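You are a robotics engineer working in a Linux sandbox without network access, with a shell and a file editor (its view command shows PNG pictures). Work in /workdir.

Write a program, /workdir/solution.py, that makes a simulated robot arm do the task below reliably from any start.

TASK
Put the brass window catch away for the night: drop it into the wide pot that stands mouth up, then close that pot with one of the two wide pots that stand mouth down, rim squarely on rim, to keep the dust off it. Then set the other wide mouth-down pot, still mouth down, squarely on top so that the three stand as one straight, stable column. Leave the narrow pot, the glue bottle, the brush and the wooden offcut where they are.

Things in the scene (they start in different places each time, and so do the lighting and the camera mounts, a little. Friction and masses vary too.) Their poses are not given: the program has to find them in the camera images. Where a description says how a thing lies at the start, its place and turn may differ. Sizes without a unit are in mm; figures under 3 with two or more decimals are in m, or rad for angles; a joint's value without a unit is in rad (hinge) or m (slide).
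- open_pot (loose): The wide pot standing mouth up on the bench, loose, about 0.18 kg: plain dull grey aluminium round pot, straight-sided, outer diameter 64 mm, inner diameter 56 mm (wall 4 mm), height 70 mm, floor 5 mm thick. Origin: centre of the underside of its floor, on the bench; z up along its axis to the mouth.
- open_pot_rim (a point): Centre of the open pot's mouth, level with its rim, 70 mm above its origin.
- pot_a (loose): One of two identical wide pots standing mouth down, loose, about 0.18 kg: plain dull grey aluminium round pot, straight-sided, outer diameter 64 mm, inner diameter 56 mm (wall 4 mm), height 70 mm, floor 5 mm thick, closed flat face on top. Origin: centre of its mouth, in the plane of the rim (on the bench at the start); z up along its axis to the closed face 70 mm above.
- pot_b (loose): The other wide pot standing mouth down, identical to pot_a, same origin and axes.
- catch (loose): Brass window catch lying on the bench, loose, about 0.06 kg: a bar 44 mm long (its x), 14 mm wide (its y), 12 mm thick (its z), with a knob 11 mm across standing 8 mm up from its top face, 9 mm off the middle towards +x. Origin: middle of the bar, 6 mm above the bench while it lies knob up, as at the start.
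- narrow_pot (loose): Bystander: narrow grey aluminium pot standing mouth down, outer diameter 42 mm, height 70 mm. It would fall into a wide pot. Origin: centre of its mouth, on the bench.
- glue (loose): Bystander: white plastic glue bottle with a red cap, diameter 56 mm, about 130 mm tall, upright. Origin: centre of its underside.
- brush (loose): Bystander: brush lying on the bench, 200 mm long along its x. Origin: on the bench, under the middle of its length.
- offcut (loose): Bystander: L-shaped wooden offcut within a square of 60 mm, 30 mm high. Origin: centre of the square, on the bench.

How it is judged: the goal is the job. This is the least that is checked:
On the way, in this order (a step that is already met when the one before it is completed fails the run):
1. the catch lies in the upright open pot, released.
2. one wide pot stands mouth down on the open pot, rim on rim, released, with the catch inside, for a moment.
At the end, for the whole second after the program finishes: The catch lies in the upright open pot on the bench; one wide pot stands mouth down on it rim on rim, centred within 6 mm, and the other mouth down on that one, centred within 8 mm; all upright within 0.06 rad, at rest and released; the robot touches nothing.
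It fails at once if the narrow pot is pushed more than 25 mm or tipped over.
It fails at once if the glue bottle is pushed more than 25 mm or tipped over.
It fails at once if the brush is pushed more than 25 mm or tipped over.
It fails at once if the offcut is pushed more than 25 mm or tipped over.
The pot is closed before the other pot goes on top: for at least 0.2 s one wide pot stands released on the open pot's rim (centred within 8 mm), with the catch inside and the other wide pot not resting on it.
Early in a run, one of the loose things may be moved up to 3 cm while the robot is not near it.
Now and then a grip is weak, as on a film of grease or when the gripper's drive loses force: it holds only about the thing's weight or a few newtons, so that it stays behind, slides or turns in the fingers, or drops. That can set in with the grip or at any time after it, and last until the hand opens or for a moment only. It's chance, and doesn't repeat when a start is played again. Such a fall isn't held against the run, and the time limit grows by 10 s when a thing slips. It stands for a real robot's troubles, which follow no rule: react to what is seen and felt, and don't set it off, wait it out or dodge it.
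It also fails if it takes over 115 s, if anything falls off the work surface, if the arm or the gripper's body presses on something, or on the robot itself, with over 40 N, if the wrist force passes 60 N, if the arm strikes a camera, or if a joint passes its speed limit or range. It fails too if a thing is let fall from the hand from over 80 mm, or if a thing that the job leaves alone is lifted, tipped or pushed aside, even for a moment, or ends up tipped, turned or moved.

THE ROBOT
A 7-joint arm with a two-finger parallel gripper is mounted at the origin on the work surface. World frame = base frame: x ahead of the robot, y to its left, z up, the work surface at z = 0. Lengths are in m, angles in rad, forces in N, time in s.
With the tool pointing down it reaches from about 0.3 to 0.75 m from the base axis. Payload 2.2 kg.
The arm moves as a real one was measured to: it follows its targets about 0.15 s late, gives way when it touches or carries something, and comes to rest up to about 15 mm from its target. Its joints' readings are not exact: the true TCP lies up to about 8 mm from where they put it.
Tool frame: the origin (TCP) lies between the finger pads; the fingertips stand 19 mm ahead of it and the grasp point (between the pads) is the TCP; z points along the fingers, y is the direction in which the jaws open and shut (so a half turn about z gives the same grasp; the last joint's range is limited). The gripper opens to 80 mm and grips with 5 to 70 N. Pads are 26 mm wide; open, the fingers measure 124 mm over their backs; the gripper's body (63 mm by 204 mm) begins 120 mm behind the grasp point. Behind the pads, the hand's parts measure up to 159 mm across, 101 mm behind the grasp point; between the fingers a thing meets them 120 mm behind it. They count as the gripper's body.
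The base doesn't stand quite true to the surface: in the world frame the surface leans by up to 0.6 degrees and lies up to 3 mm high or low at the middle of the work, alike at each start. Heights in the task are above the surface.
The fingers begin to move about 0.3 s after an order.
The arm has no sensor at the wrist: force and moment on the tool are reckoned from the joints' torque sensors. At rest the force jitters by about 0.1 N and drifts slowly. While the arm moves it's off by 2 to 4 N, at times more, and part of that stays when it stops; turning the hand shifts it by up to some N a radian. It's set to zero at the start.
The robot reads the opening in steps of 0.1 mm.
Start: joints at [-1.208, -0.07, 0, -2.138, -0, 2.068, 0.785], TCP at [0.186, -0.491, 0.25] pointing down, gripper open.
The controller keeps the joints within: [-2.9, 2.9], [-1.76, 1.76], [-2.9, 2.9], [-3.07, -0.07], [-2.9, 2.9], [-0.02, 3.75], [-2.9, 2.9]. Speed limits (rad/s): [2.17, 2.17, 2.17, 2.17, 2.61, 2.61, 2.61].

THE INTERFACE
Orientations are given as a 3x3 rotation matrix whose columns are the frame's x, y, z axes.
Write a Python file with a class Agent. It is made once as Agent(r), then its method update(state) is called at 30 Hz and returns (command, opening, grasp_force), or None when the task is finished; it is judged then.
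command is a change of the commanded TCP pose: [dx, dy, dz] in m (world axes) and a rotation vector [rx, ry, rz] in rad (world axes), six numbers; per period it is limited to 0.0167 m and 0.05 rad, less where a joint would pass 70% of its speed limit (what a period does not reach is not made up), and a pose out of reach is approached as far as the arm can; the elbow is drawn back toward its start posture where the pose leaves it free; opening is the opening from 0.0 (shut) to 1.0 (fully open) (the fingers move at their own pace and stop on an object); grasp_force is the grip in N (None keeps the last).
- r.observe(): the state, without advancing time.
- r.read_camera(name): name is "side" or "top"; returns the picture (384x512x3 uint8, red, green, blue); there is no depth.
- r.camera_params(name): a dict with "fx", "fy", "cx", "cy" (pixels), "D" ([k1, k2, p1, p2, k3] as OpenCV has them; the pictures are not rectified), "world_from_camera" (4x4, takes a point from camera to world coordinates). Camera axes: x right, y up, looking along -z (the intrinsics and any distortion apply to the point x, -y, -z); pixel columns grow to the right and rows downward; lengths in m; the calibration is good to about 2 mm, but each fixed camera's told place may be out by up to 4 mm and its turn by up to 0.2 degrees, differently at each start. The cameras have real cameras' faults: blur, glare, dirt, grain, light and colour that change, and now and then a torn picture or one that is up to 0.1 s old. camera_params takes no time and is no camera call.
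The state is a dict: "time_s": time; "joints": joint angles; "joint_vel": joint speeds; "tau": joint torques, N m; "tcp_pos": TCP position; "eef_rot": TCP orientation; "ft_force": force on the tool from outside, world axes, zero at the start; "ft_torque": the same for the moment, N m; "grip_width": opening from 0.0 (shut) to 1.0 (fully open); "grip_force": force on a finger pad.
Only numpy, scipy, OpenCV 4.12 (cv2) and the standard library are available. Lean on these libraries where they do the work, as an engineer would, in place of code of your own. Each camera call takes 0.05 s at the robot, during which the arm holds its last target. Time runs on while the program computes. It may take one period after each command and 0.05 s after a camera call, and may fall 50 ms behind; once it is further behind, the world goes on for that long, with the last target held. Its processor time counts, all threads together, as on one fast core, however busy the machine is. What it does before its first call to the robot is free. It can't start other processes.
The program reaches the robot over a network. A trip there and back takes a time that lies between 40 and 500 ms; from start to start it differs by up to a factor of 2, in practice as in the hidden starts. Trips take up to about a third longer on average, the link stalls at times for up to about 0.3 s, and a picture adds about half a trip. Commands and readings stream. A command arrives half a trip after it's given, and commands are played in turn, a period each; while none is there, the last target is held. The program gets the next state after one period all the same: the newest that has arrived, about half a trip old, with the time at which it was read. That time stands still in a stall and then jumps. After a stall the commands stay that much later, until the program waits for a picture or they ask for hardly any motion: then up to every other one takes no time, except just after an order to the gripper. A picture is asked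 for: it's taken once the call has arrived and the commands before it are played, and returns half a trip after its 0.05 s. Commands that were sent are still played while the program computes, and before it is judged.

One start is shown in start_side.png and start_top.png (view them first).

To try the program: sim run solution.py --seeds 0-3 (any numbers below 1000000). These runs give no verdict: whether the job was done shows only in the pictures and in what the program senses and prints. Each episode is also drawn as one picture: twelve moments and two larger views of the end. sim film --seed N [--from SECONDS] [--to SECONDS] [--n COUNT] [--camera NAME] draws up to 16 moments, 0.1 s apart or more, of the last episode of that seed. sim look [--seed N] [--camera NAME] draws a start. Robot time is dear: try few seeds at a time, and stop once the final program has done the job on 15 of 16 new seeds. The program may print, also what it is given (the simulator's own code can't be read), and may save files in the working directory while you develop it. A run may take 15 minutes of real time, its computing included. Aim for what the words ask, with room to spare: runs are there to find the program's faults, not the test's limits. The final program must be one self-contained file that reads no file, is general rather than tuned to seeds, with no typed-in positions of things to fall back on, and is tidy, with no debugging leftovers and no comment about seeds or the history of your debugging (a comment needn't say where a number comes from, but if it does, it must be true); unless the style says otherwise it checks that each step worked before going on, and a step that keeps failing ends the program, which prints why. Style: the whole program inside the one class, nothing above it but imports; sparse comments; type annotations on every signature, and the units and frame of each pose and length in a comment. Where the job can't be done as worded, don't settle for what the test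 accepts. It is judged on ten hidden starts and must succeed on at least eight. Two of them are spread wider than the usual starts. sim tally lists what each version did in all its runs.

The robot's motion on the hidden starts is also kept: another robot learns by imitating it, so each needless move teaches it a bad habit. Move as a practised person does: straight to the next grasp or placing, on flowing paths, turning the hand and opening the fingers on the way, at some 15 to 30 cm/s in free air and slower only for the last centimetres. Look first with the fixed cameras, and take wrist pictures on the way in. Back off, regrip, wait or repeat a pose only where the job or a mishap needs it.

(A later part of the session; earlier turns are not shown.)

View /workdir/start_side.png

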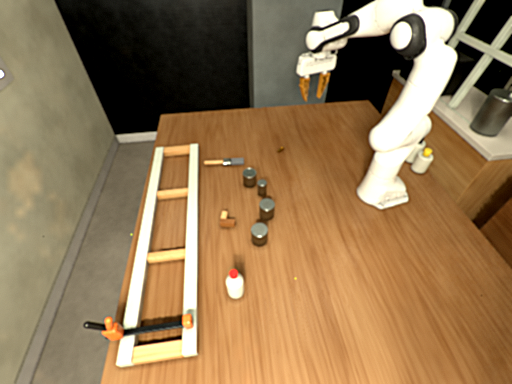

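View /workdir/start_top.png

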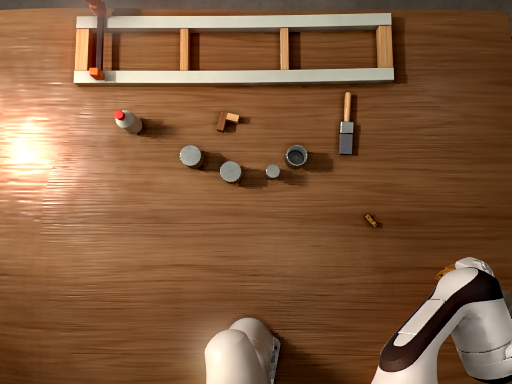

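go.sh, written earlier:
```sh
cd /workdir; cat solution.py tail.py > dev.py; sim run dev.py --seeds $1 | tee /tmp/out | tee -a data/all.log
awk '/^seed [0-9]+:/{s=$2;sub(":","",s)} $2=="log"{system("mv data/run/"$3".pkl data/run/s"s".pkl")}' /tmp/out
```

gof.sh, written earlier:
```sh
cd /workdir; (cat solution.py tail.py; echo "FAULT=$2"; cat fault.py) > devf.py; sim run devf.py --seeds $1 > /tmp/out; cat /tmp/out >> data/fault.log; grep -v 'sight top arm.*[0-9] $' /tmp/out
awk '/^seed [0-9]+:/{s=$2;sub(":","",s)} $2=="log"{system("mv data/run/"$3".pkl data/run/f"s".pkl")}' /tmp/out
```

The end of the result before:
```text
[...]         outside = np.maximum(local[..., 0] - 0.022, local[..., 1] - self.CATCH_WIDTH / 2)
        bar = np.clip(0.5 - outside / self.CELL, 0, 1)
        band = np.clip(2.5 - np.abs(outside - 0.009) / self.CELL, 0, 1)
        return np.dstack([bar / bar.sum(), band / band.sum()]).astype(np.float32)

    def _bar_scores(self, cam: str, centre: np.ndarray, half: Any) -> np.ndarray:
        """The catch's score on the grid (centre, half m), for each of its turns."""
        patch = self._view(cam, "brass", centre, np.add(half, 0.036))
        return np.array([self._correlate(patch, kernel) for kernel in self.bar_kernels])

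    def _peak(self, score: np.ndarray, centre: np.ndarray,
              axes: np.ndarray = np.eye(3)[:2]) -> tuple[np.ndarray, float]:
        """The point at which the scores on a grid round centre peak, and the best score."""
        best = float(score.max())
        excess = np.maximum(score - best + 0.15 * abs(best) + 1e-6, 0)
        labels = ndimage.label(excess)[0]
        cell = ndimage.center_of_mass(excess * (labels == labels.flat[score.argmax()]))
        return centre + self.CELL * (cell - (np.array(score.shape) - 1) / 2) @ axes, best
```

```bash
cd /workdir && sed -n 300,350p solution.py; echo ......; sed -n 885,928p solution.py; awk 'length>100' solution.py | wc -l; awk 'length>110' solution.py | wc -l; cat go.sh; cat tail.py; python3 -m pyflakes solution.py
```

```text
        for _ in range(45):
            widths.append(self._width())
            if self._width() < most and np.ptp(widths) < 0.0003:
                break
            yield
        if not least < self._width() < most:
            raise self.Mishap(f"the fingers shut to {self._width() * 1000:.0f} mm on {name}")

    def _release(self, opening: float) -> Iterator[None]:
        """Opens the fingers to opening, m, and waits until they have let go."""
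        self.held, self.opening = None, opening
        start = self._width()
        for _ in range(60):
            if self._width() > min(start + 0.002, opening - 0.002):
                return
            yield
        raise self.GiveUp("the fingers do not open")

    def _recover(self, name: str) -> Iterator[None]:
        """Draws back, ever further, until the cameras find what has gone astray."""
        spot = self.spot
        opening = self.CATCH_OPENING if name == "catch" else self.STROKE
        if self._lost():
            self.held = None
        elif not self.held:
            spot = self.x[self.slot[self._missing()[0]]].copy() if self._missing() else spot
            yield from self._release(opening)
        for margin, reach in ((0.06, 0.15), (0.16, 0.3), (0.3, np.inf)):
            yield from self._draw_back(np.r_[spot, 0.03], self.CAMERAS, margin,
                                       None if self.held else opening)
            self.sweep = self.HAND_SWEEP
            if upset := self._search(spot, reach):
                yield from self._turn_over(*upset)
                yield from self._recover(name)
            if not self._missing():
                return
        raise self.GiveUp(f"{' and '.join(self._missing())} cannot be found")

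    def _turn_over(self, name: str, headings: np.ndarray) -> Iterator[None]:
        """Tips an upset pot onto its side or end that faces one of headings, where it first stood."""
        self.failures["upset"] += 1
        if self.failures["upset"] == self.TRIES:
            raise self.GiveUp(f"{name} has fallen over and will not stand mouth down again")
        print(f"Turning over: {name} does not stand mouth down")
        grasp, rest, heading = self._turning_poses(name, headings)
        self.mouth_yaw = heading if self.top[name] == self.POT_HEIGHT else None
        self.sweep = self.LEANING_SWEEP
        self._forget(name)
        if (yield from self._travel(grasp, feel=0.05)):
            raise self.Mishap(f"a finger came down on something at {name}")
        yield from self._squeeze(name)
......
            base = self.column[-1]
            if name == "catch" and self._catch_in_pot():
                self.catch_stowed = True
            elif name not in self.COVERS:
                self._find(name, spot, reach)
            elif base not in self.top:
                break
            elif self._find(name, self._place(base), 0.03, base):
                self.column.append(name)
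            elif self._find(name, spot, reach):
                if self._hollowness(name) > 0.2:
                    return name, np.arange(8) * np.pi / 4
            elif (axis := self._find_lying(name)) is not None:
                ends = np.array([axis, axis + np.pi])
                return name, ends if self.mouth_yaw is None else ends[np.cos(ends - self.mouth_yaw) > 0]
        return None

    def _grey_patches(self) -> tuple[np.ndarray, np.ndarray]:
        """Points over the work at a lying pot's axis height, and which look grey from the top."""
        centre = np.r_[self.WORK_MIDDLE, self.RADIUS["pot_a"]]
        grey = self._view("top", "grey", centre, self.WORK_HALF)
        return self._grid(centre, self.WORK_HALF), grey > np.percentile(grey, (30, 99)) @ (0.6, 0.4)

    def _find_lying(self, name: str) -> float | None:
        """Finds a pot on its side as a new grey patch, and its axis' yaw from its shading."""
        points, patch = self._grey_patches()
        depth = self.CELL * ndimage.distance_transform_edt(patch)
        cores = points[(depth > 0.021) & ~self.always_grey]
        cores = cores[self._in_view("top", cores, name, 0.045) & (self._room(cores[:, None], name) > 0.025)]
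        if not len(cores):
            return None
        core = cores[np.argmin(cdist(cores, cores).sum(axis=0))]
        centre = points[patch & (np.linalg.norm(points - core, axis=-1) < 0.05)].mean(axis=0)
        self._put(name, centre, 2 * self.RADIUS[name])
        slopes = np.reshape(np.gradient(self._view("top", "dark", centre, (0.02, 0.02))), (2, -1))
        x, y = np.linalg.eigh(slopes @ slopes.T)[1][:, 0]
        return float(np.arctan2(y, x))

    def _find(self, name: str, spot: Any = WORK_MIDDLE, reach: float = np.inf, base: str = "") -> bool:
        """Searches for a thing within reach m of the point spot, on the bench or on the pot base."""
        top = self.HEIGHT[name] + self.top.get(base, 0.0)
        centre = np.r_[self.WORK_MIDDLE, top]
        points = self._grid(centre, self.WORK_HALF)[::3, ::3]
        scores = np.array([cv2.dilate(self._score(cam, name, centre, self.WORK_HALF), np.ones((7, 7)))
42
1
cd /workdir; cat solution.py tail.py > dev.py; sim run dev.py --seeds $1 | tee /tmp/out | tee -a data/all.log
awk '/^seed [0-9]+:/{s=$2;sub(":","",s)} $2=="log"{system("mv data/run/"$3".pkl data/run/s"s".pkl")}' /tmp/out

Base = Agent
class Agent(Base):
    def __init__(s, r):
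        np.set_printoptions(precision=1, suppress=True, linewidth=200)
        s.L=[]; s.PI=[]; s.EV=[]
        super().__init__(r)
    def say(s,*a): print('%.1f'%s.state['time_s'],*a)
    def _photograph(s,cam):
        r=s.robot
        class W:
            def read_camera(w,c): w.im=r.read_camera(c); return w.im
            def observe(w): return r.observe()
        s.robot=w=W(); super()._photograph(cam); s.robot=r
        s.PI.append(dict(cam=cam,im=w.im,st=s.state,x=s.x.copy(),cov=s.cov.copy(),top=dict(s.top),held=s.held,column=list(s.column),usual=dict(s.usual),bias=dict(s.bias),stale=set(s.stale),stowed=s.catch_stowed))
    def _sight(s,cam,rows,seen,spread):
        m=(seen-rows@s.x)*1e3; ok=super()._sight(cam,rows,seen,spread)
        if rows[:,:7].any() or not ok: s.say('  sight',cam,'arm' if rows[:,:7].any() else '',m[:2],'sd%.1f'%(np.min(spread)*1e3),'' if ok else 'REFUSED')
        return ok
    def _fuse(s,rows,miss,spread,gate=np.inf):
        x=s.x.copy(); ok=super()._fuse(rows,miss,spread,gate); s.EV.append((dict(s.state,cap=s.CAP_CENTRE),rows,miss,spread,x,ok)); return ok
    def _equate(s,gap,spread):
        if len(gap)==1: s.say('  touch z',gap@s.x*1e3)
        super()._equate(gap,spread)
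    def _track(s,n):
        p=s._place(n); sg=s._sightings(n,.008)
        if n in s.column[1:]: s.say('  COLUMN',n,*['%s %.2f %s'%(c,v[1],(v[0]-s._thing_map(s.column[-2],s.top[n])@s.x)[:2]*1e3) for c,v in sg.items()])
        super()._track(n)
        if n not in s.top: s.say('  GONE',n,{c:round(v[1],2) for c,v in sg.items()})
        elif np.linalg.norm(s._place(n)-p)>.002: s.say('  MOVED',n,(s._place(n)-p)*1e3,{c:round(v[1],2) for c,v in sg.items()})
    def _turning_poses(s,n,h):
        v=super()._turning_poses(n,h); s.say('  turn',np.degrees(h),*[np.r_[p[:3]*1e3,np.degrees(p[3:5])] for p in v[:2]]); return v
    def _catch_in_pot(s):
        v=super()._catch_in_pot(); s.say('  in pot',v); return v
    def _grip(s,n):
        s.say('grip',n,s.pose[:3]*1e3,np.degrees(s.pose[3:]),'err',(s.state['tcp_pos']-s.pose[:3])*1e3)
        yield from super()._grip(n); s.say('  w %.1f'%(s._width()*1e3),'held',s.x[s.slot['held']]*1e3,'err',(s.state['tcp_pos']-s.pose[:3])*1e3)
    def _release(s,o):
        s.say('release',s.pose[:3]*1e3,np.degrees(s.pose[3:4]),'err',(s.state['tcp_pos']-s.pose[:3])*1e3,'est',(s.x[s.slot[s.held]]-s.x[s.slot[s.column[-1]]])*1e3 if s.held in s.COVERS else '')
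        yield from super()._release(o)
    def update(s,st):
        import pickle,traceback
        try: u=super().update(st)
        except Exception: print(traceback.format_exc()); u=None
        s.L.append((st,s.pose.copy(),s.sent[0].copy(),s.sent[1].as_matrix(),s.opening,s.held,s.trim.copy()))
        if u is None:
            k='%.5f'%s._eye('top')[0]; s.say('log',k,'dq',s.x[:7]*1e3,'bench',s.x[s.slot['bench']]*1e3,'trim',s.trim*1e3)
            pickle.dump((s.L,s.PI,s.params,s.EV),open(f'data/run/{k}.pkl','wb'))
        return u
```

```bash
cd /workdir && cat gof.sh; cat faults.py 2>/dev/null | head -70; ls; python3 - <<'E'
import pickle,numpy as np
L,PI,P,EV=pickle.load(open('data/run/s13.pkl','rb'))
print({k:(np.round(v,3) if k!='world_from_camera' else np.round(v,3)) for k,v in P['top'].items()})
E
```

```text
cd /workdir; (cat solution.py tail.py; echo "FAULT=$2"; cat fault.py) > devf.py; sim run devf.py --seeds $1 > /tmp/out; cat /tmp/out >> data/fault.log; grep -v 'sight top arm.*[0-9] $' /tmp/out
awk '/^seed [0-9]+:/{s=$2;sub(":","",s)} $2=="log"{system("mv data/run/"$3".pkl data/run/f"s".pkl")}' /tmp/out
bundle.py
catchfeat.py
data
dev.py
devf.py
ed.py
fault.py
fit2.py
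fitdyn.py
go.sh
gof.sh
kin.py
looktest.py
looktest2.py
mysim.py
offline.py
pics
plot.py
probe0.py
probe1.py
probe2.py
replay.py
sd.py
solution.py
start_side.png
start_top.png
surveytest.py
tail.py
train.py
vis.py
{'fx': np.float64(381.6), 'fy': np.float64(381.6), 'cx': np.float64(261.5), 'cy': np.float64(171.02), 'D': array([ 0.16, -0.22,  0.  ,  0.  ,  0.  ]), 'world_from_camera': array([[-0.01 ,  0.993, -0.117,  0.379],
       [-1.   , -0.011, -0.009, -0.032],
       [-0.01 ,  0.117,  0.993,  1.228],
       [ 0.   ,  0.   ,  0.   ,  1.   ]])}
```

```bash
cd /workdir && cat fault.py; cat ed.py; python3 - <<'E'
from ed import Ed
with Ed() as e:
    e.r('''        self._loosen("open_pot", 0.001)
''','''        self._loosen("open_pot", 0.001)
        self._check_scene()
''')
    e.r('''            yield from self._release(opening)
        for margin''','''            if not self._in_mouth():
                yield from self._release(opening)
        for margin''')
    e.r('''        if score > 0.4:
            self._sight("top", rows, seen, 0.0007 + 0.05 * speed)
''','''        whole = self._view("top", "inner", centre, (self.CAP_RADIUS,) * 2, axes).mean() > 0.95
        if whole and score > 0.4:
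            self._sight("top", rows, seen, 0.0007 + 0.05 * speed)
''')
    e.r('''            "pale": bench[..., 2].copy()}''','''            "pale": bench[..., 2].copy(),
            "inner": np.pad(np.ones_like(red[2:-2, 2:-2]), 2)}''')
E
```

```text

Dev = Agent
class Agent(Dev):
    n={}; fired=set()
    def _next_thing(s):
        if 'short' in FAULT and len(s.column)==2: return None
        return super()._next_thing()
    def _look_at_held(s):
        yield from super()._look_at_held()
        k='askew%d'%len(s.column)
        if k in FAULT and k not in s.fired: s.fired.add(k); s.x[s.slot['held']]+=FAULT[k]
    def _grip(s,n):
        s.x[s.slot['held']]=0
        yield from super()._grip(n)
        if 'rim' in FAULT and 'rim' not in s.fired: s.fired.add('rim'); s.x[s.slot['open_pot']]+=FAULT['rim']
    def _stack(s,n):
        if 'pot' in FAULT and 'pot' not in s.fired: s.fired.add('pot'); s.x[s.slot[n]]+=FAULT['pot']
        yield from super()._stack(n)
    def update(s,st):
        u=super().update(st)
        if u is None or not s.held: return u
        k='dropc' if s.held=='catch' else 'drop%d'%len(s.column); s.n[k]=s.n.get(k,0)+1
        if k in FAULT and FAULT[k]<=s.n[k]<FAULT[k]+9: return u[0],(.018 if s.held=='catch' else .067)/.08,u[2]
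        return u
class Ed:
    def __enter__(e): e.s=open('solution.py').read(); return e
    def __exit__(e,t,*a):
        if t is None: open('solution.py','w').write(e.s)
    def r(e,a,b): assert e.s.count(a)==1,(e.s.count(a),a); e.s=e.s.replace(a,b)
    def span(e,a,b,new): assert e.s.count(a)==1,(e.s.count(a),a); i=e.s.index(a); j=e.s.index(b,i); e.s=e.s[:i]+new+e.s[j:]
```

```bash
cd /workdir && cat replay.py | head -40; ls data/run
```

```text
from offline import *
from plot import *
def load(s): return pickle.load(open(f'data/run/s{s}.pkl','rb'))
def at(run,i):
    L,PI,c,EV=run;p=PI[i];a=Agent(R(c,{p['cam']:p['im'],'st':p['st']}));a._photograph(p['cam'])
    a.x,a.cov,a.top,a.held,a.column,a.usual,a.bias,a.stale=p['x'].copy(),p['cov'].copy(),dict(p['top']),p['held'],list(p['column']),dict(p.get('usual',{})),dict(p.get('bias',{})),set(p.get('stale',()));a.pictures[p['cam']]['rgb']=p['im'][...,::-1].copy();return a
def big(im,k=3): return cv2.resize(im,None,fx=k,fy=k,interpolation=cv2.INTER_CUBIC)
def u8(x): return cv2.cvtColor(np.clip(x,0,255).astype('uint8'),8)
def sheet(T,n):
    T=list(T)
    while len(T)%n: T.append(T[0]*0)
    return np.vstack([np.hstack(T[i:i+n]) for i in range(0,len(T),n)])
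def trace(s,t0=0,t1=999):
    L=[l for l in load(s)[0] if t0<l[0]['time_s']<t1];t=np.array([l[0]['time_s'] for l in L]);g=lambda k:np.array([l[0][k] for l in L]);P=np.array([l[1] for l in L]);X=g('tcp_pos')
    return np.vstack([panel([(t[2:],np.linalg.norm(X[2:]-X[:-2],axis=1)/(t[2:]-t[:-2]+1e-3)),(t,X[:,2]),(t,P[:,2])],f'{s} speed z',1800),panel([(t[8:],(X[8:,i]-P[:-8,i])*1e3) for i in range(3)],'err',1800,ylim=(-10,10)),
      panel([(t,g('ft_force')[:,i]) for i in range(3)],'F',1800),panel([(t,g('grip_width')*80),(t,g('grip_force')),(t,[l[4]*1e3 for l in L])],'grip',1800,150)])
f10.pkl
f12.pkl
f15.pkl
s0.pkl
s1.pkl
s11.pkl
s13.pkl
s2.pkl
s3.pkl
s4.pkl
s5.pkl
s6.pkl
s7.pkl
s76.pkl
s78.pkl
s8.pkl
s9.pkl
```

```bash
cd /workdir && python3 - <<'E'
from replay import *
for s in (1,2,3,4,5,6,7,8,9,11,13,76,78):
    run=load(s); out=[]
    for i,p in enumerate(run[1]):
        if p['cam']!='top' or i<2: continue
        a=at(run,i); fr=a._frames(a.state['joints']); c=a._arm_map(5,a.CAP_CENTRE)@a.x; ax=a.CAP_AXES@fr[5,:3,:3].T
        w=a._view('top','inner',c,(.034,.034),ax).mean()
        seen,sc=a._peak(a._disc_score('top','dark',c,(.016,.016),.034,ax),c,ax)
        out.append('%.2f/%.2f/%.0f'%(w,sc,np.linalg.norm(seen-c)*1e3))
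    print(s,*out)
E
bash gof.sh 16 "dict(askew1=(.0065,0,0),askew2=(.008,0,0))"
```

```text
1 1.00/0.61/6 1.00/0.37/1 1.00/0.52/1 1.00/0.53/1 1.00/0.65/2 1.00/0.58/2 1.00/0.55/3 1.00/0.49/1 1.00/0.46/1
2 1.00/0.60/4 1.00/0.57/3 1.00/0.55/1 1.00/0.66/4 1.00/0.55/2 1.00/0.65/2 1.00/0.53/2 0.00/0.13/5
3 1.00/0.66/1 1.00/0.65/3 1.00/0.60/1 1.00/0.64/3 1.00/0.66/2 1.00/0.55/1 1.00/0.66/3 1.00/0.55/2
4 1.00/0.67/4 1.00/0.66/3 1.00/0.64/3 1.00/0.56/1 1.00/0.61/1 1.00/0.63/2 1.00/0.60/1 1.00/0.52/1
5 1.00/0.61/2 1.00/0.59/3 1.00/0.63/1 1.00/0.66/2 1.00/0.57/1 1.00/0.62/2 1.00/0.54/1 1.00/0.60/2
6 1.00/0.60/3 1.00/0.60/2 1.00/0.66/3 1.00/0.65/2 1.00/0.64/2 1.00/0.62/1
7 1.00/0.69/1 1.00/0.69/1 1.00/0.64/2 1.00/0.70/2 1.00/0.66/2 1.00/0.53/0
8 1.00/0.51/2 1.00/0.48/2 1.00/0.50/1 1.00/0.63/2 1.00/0.64/3 1.00/0.67/2 1.00/0.54/1
9 1.00/0.62/5 1.00/0.63/2 1.00/0.63/3 1.00/0.66/2 1.00/0.56/3 1.00/0.49/1
11 1.00/0.48/3 1.00/0.11/10 1.00/0.74/2 1.00/0.28/2 1.00/0.40/3 1.00/0.17/3 1.00/0.71/2 1.00/0.41/2 1.00/0.67/1
13 1.00/0.68/1 1.00/0.65/2 1.00/0.67/2 1.00/0.65/2 1.00/0.60/2 1.00/0.66/1 1.00/0.64/2 1.00/0.59/1
76 1.00/0.64/1 1.00/0.67/3 1.00/0.56/1 1.00/0.67/2 1.00/0.63/1 1.00/0.65/1 1.00/0.61/2 1.00/0.48/1
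78 1.00/0.63/7 1.00/0.60/3 1.00/0.64/3 1.00/0.66/3 1.00/0.55/1 1.00/0.63/2 1.00/0.65/1
seed 16: ran (40.06 s, 0.71 s of it while the program computed)
  peaks (forces smoothed over 0.04 s; joint_speed as a share of its limit): {'wrist_N': 8.54, 'joint_speed': 0.49}
  printed:
    4.6   MOVED catch [ 1.4 29.9  0.3] {'side': 0.19}
    6.2   touch z [0.2]
    6.2 grip catch [606.2 166.4  23.8] [-70.6  -0.    0. ] err [-0.8 -0.9 -1.5]
    7.1   w 11.5 held [0. 0. 0.] err [ 0.8 -0.1 -1.2]
    10.5 release [ 576.4 -187.5   75.3] [-70.6] err [-1.6 -0.2 -1.7] est 
    12.9 grip pot_a [ 405.7 -307.6   53.7] [-80.6   0.    0. ] err [ 0.1 -0.2 -0.8]
    13.5   in pot True
    13.7   w 60.1 held [ -0.5   0.  -16.4] err [ 0.2 -0.2 -1.4]
    15.9   sight side arm [ 0.8 -0.3] sd1.2 
    16.8   touch z [0.2]
    16.8 release [ 575.6 -181.6  123.8] [-95.6] err [-0.5  0.2  0. ] est [-1.2  0.8]
    19.6 grip pot_b [554.3 -50.6  56.1] [-95.6  -0.    0. ] err [-0.3  0.1 -0.8]
    20.2   COLUMN pot_a top 0.63 [0.6 6.9]
    20.2   MOVED pot_a [2.  6.1 0.1] {'top': 0.63}
    Recovering: pot_a does not stand squarely
    20.2 release [554.3 -50.6  56.1] [-95.6] err [-0.2  0.1 -1.2] est 
    23.0   COLUMN pot_a top 0.65 [-0.1  7.1] side 0.57 [-1.1  4.6]
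    25.0   COLUMN pot_a top 0.62 [0.5 6.9]
    Recovering: pot_a does not stand squarely
    25.0 release [575.6 -51.  199. ] [-95.6] err [ 1.5 -1.  -0.6] est 
    26.6   COLUMN pot_a top 0.67 [0.2 7.2]
    28.1   COLUMN pot_a top 0.65 [-0.2  7.1]
    Recovering: pot_a does not stand squarely
    28.1 release [640.6 -68.6 199. ] [-95.6] err [-0.3 -0.3 -1.3] est 
    30.0   COLUMN pot_a side 0.55 [-1.1  4.7]
    31.7   COLUMN pot_a top 0.63 [0.6 6.8]
    Recovering: pot_a does not stand squarely
    31.7 release [575.5 -51.3 199. ] [-95.6] err [ 0.9  1.3 -0.5] est 
    33.4   COLUMN pot_a top 0.67 [0.1 6.9]
    34.9   COLUMN pot_a top 0.65 [0.  7.6]
    Recovering: pot_a does not stand squarely
    34.9 release [640.5 -68.7 199. ] [-95.6] err [-0.3 -0.5 -1.1] est 
    36.8   COLUMN pot_a side 0.55 [-0.9  5. ]
    38.6   COLUMN pot_a top 0.62 [0.3 6.8]
    Giving up: moving pot_a keeps failing: pot_a does not stand squarely
    38.6 log 0.35750 dq [-0.8  1.   3.1 -2.7  5.3 -5.3  0. ] bench [-0.6  1.4  8.4] trim [ 1.   0.4  0.9  4.9 -6.1 -4.1]
seed 16 drawn, picture: /workdir/pics/film_39_16.png
1 run
```

```bash
cd /workdir && python3 - <<'E'
from ed import Ed
with Ed() as e:
    e.r('''            if self._view_at(self._pot_grasp(name, show), base) < self.RADIUS[base] + 0.004:
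''','''            hidden = self._view_at(self._pot_grasp(name, show), base) < self.RADIUS[base] + 0.004
            if hidden and name not in self.column:
''')
E
bash gof.sh 16 "dict(askew1=(.0065,0,0),askew2=(.008,0,0))"
```

```text
seed 16: ran (53.58 s, 0.67 s of it while the program computed)
  peaks (forces smoothed over 0.04 s; joint_speed as a share of its limit): {'wrist_N': 9.57, 'joint_speed': 0.48}
  printed:
    4.6   MOVED catch [ 1.5 30.1  0.3] {'side': 0.19}
    6.3   touch z [0.3]
    6.3 grip catch [606.4 166.6  23.8] [-70.7   0.   -0. ] err [-0.9 -0.9 -1.5]
    7.1   w 11.5 held [0. 0. 0.] err [ 0.8 -0.1 -1.3]
    Recovering: catch slipped out of the fingers
    9.6   in pot False
    11.8   touch z [-0.6]
    11.8 grip catch [604.6 167.5  23.2] [-75.3  -0.   -0. ] err [-1.2 -0.4 -1.5]
    12.7   w 10.1 held [0. 0. 0.] err [ 1.4  0.3 -0.8]
    16.1 release [ 576.5 -187.2   75. ] [-75.3] err [-1.  -0.  -1.2] est 
    18.5 grip pot_a [ 405.7 -307.4   53.5] [-80.3   0.    0. ] err [-0.1 -0.1 -0.6]
    19.1   in pot True
    19.2   w 60.1 held [ -0.1   0.  -16.3] err [ 0.  -0.  -1.3]
    21.5   sight side arm [-0.3  0.4] sd1.2 
    22.6   touch z [-0.2]
    22.6 release [ 575.1 -180.8  123.6] [-95.3] err [0.3 0.1 0. ] est [-0.2  0.7]
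    25.4 grip pot_b [554.8 -50.6  55.9] [-95.3   0.   -0. ] err [-0.5  0.  -0.6]
    26.0   COLUMN pot_a top 0.63 [0.7 6.7]
    26.0   MOVED pot_a [1.  6.1 0.1] {'top': 0.63}
    Recovering: pot_a does not stand squarely
    26.0 release [554.8 -50.6  55.9] [-95.3] err [-0.4  0.  -1.1] est 
    28.9   COLUMN pot_a top 0.65 [0.7 7.4] side 0.56 [-0.3  4.6]
    31.2 grip pot_a [ 575.1 -181.1  125.1] [-95.3   0.    0. ] err [-0.3  0.  -0.1]
    32.0   w 60.0 held [ -0.    0.  -15.6] err [-0.  -0.  -0.6]
    33.0   sight side arm [ 0.8 -0.2] sd1.2 
    34.0   touch z [-0.]
    34.0 release [ 574.2 -187.3  124.5] [-95.3] err [-0.2  0.1  0. ] est [-0.6  0.6]
    36.9 grip pot_b [554.6 -50.7  55.9] [-95.3  -0.   -0. ] err [-0.1  0.2  0.3]
    37.5   COLUMN pot_a top 0.64 [-1.   1.2]
    37.7   w 59.9 held [  0.3   0.  -15.7] err [-0.1  0.2 -0.6]
    40.0   sight side arm [-0.2  1.5] sd1.2 
    40.9   touch z [-0.2]
    40.9 release [ 573.9 -178.7  194.6] [-95.3] err [-0.2 -0.5  0. ] est [-0.7  0.1]
    43.4   COLUMN pot_b top 0.63 [1.  7.5] side 0.61 [1.2 5.8]
    43.4   MOVED pot_b [1.8 9.1 0. ] {'top': 0.63, 'side': 0.61}
    Recovering: pot_b does not stand squarely
    43.4 release [ 686.5 -113.7  274. ] [-95.3] err [ 1.2  0.1 -0.2] est 
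    44.9   COLUMN pot_b top 0.64 [1.  9.4] side 0.58 [0.6 9.8]
    47.0 grip pot_b [ 574.2 -178.2  195.3] [-95.3   0.    0. ] err [-1.3 -0.6  0.5]
    47.8   w 59.9 held [ -0.2   0.  -15.3] err [-0.9 -0.3 -0.3]
    48.8   sight side arm [ 0.3 -2.5] sd1.2 
    49.7   touch z [0.2]
    49.7 release [ 573.1 -187.   194.8] [-95.3] err [-0.5 -0.1  0. ] est [-1.   0.5]
    52.1   COLUMN pot_b top 0.67 [-0.5  0.4] side 0.61 [0.  0.2]
    Done: the catch is shut in and the column stands.
    52.1 log 0.35750 dq [-1.1  1.2  3.6 -2.9  5.3 -5.5  0. ] bench [-0.9  1.2  8.1] trim [ 2.   1.   1.1  5.2 -5.8 -1.1]
seed 16 drawn, picture: /workdir/pics/film_40_16.png
1 run
```

View /workdir/pics/film_40_16.png

```bash
cd /workdir && python3 - <<'E'
import ast,re
src=open('solution.py').read(); t=ast.parse(src)
print([type(n).__name__ for n in t.body])
for n in ast.walk(t):
    if isinstance(n,ast.FunctionDef):
        if n.returns is None or any(a.annotation is None and a.arg!='self' for a in n.args.args): print('unannotated',n.name)
        if len(re.findall(r'\b'+n.name+r'\b',src))<2: print('unused',n.name)
    if isinstance(n,ast.Lambda): print('lambda',n.lineno)
for c in set(re.findall(r'\b[A-Z][A-Z_]{1,}\b',src)):
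    if len(re.findall(r'\b'+c+r'\b',src))<2: print('const',c)
for w in 'Counter deque Generator Iterator Sequence product Any ndimage BPoly interp1d cdist Rotation'.split():
    if len(re.findall(r'\b'+w+r'\b',src))<2: print('import',w)
E
awk 'length>106{print FILENAME":"NR": "length": "$0}' solution.py; grep -n -i 'seed\|debug\|todo' solution.py
```

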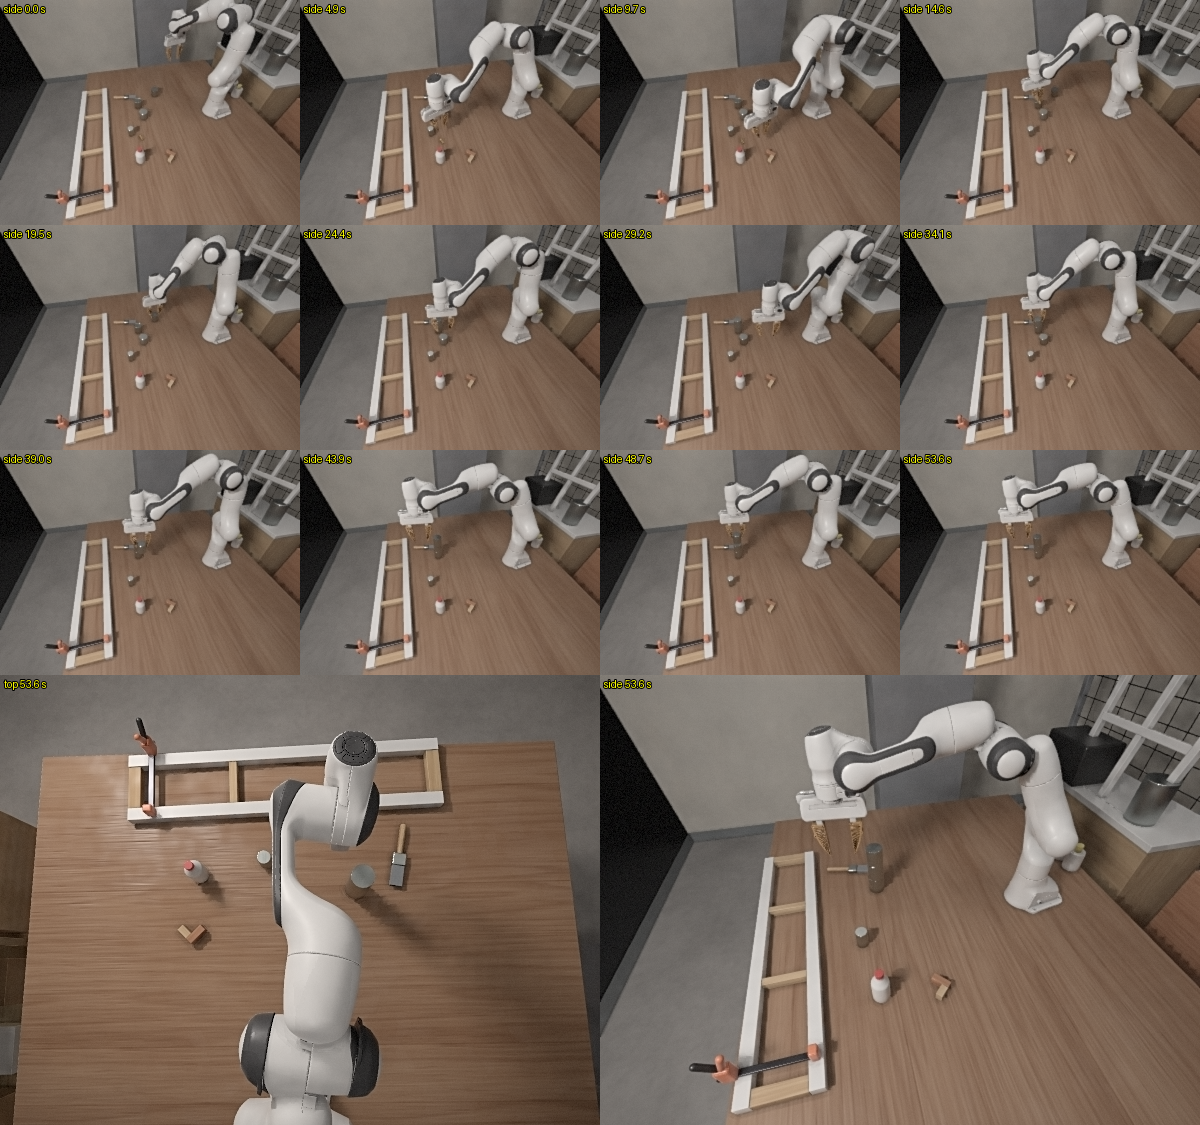

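```text
['ImportFrom', 'ImportFrom', 'ImportFrom', 'ImportFrom', 'Import', 'Import', 'ImportFrom', 'ImportFrom', 'ImportFrom', 'ImportFrom', 'ClassDef']
unused __init__
const TM_CCORR
const BORDER_REPLICATE
const INTER_AREA
const INTER_LINEAR
solution.py:538: 109:             heights = np.maximum(heights, top - 2 * np.maximum(distance - self.RADIUS[name] - self.sweep, 0))
solution.py:916: 108:         cores = cores[self._in_view("top", cores, name, 0.045) & (self._room(cores[:, None], name) > 0.025)]
solution.py:1058: 108:             nearest = np.sum(offset[..., :2] * rays[..., :2], axis=-1) / np.sum(rays[..., :2] ** 2, axis=-1)
solution.py:1096: 107:             "odd": np.float32((more_green > -0.45) & ((np.maximum(more_green, more_blue - more_red) > 0.22)
solution.py:1100: 107:         self.glare[cam] = self._view(cam, "pale", np.r_[self.WORK_MIDDLE, self.POT_HEIGHT], self.WORK_HALF)
solution.py:1152: 111:         return sum(cv2.matchTemplate(*pair, cv2.TM_CCORR) for pair in zip(cv2.split(patch), cv2.split(kernel)))
solution.py:1156: 107:         local = np.abs(self._grid(np.zeros(3), (0.036, 0.036)) @ Rotation.from_euler("z", yaw).as_matrix())
```

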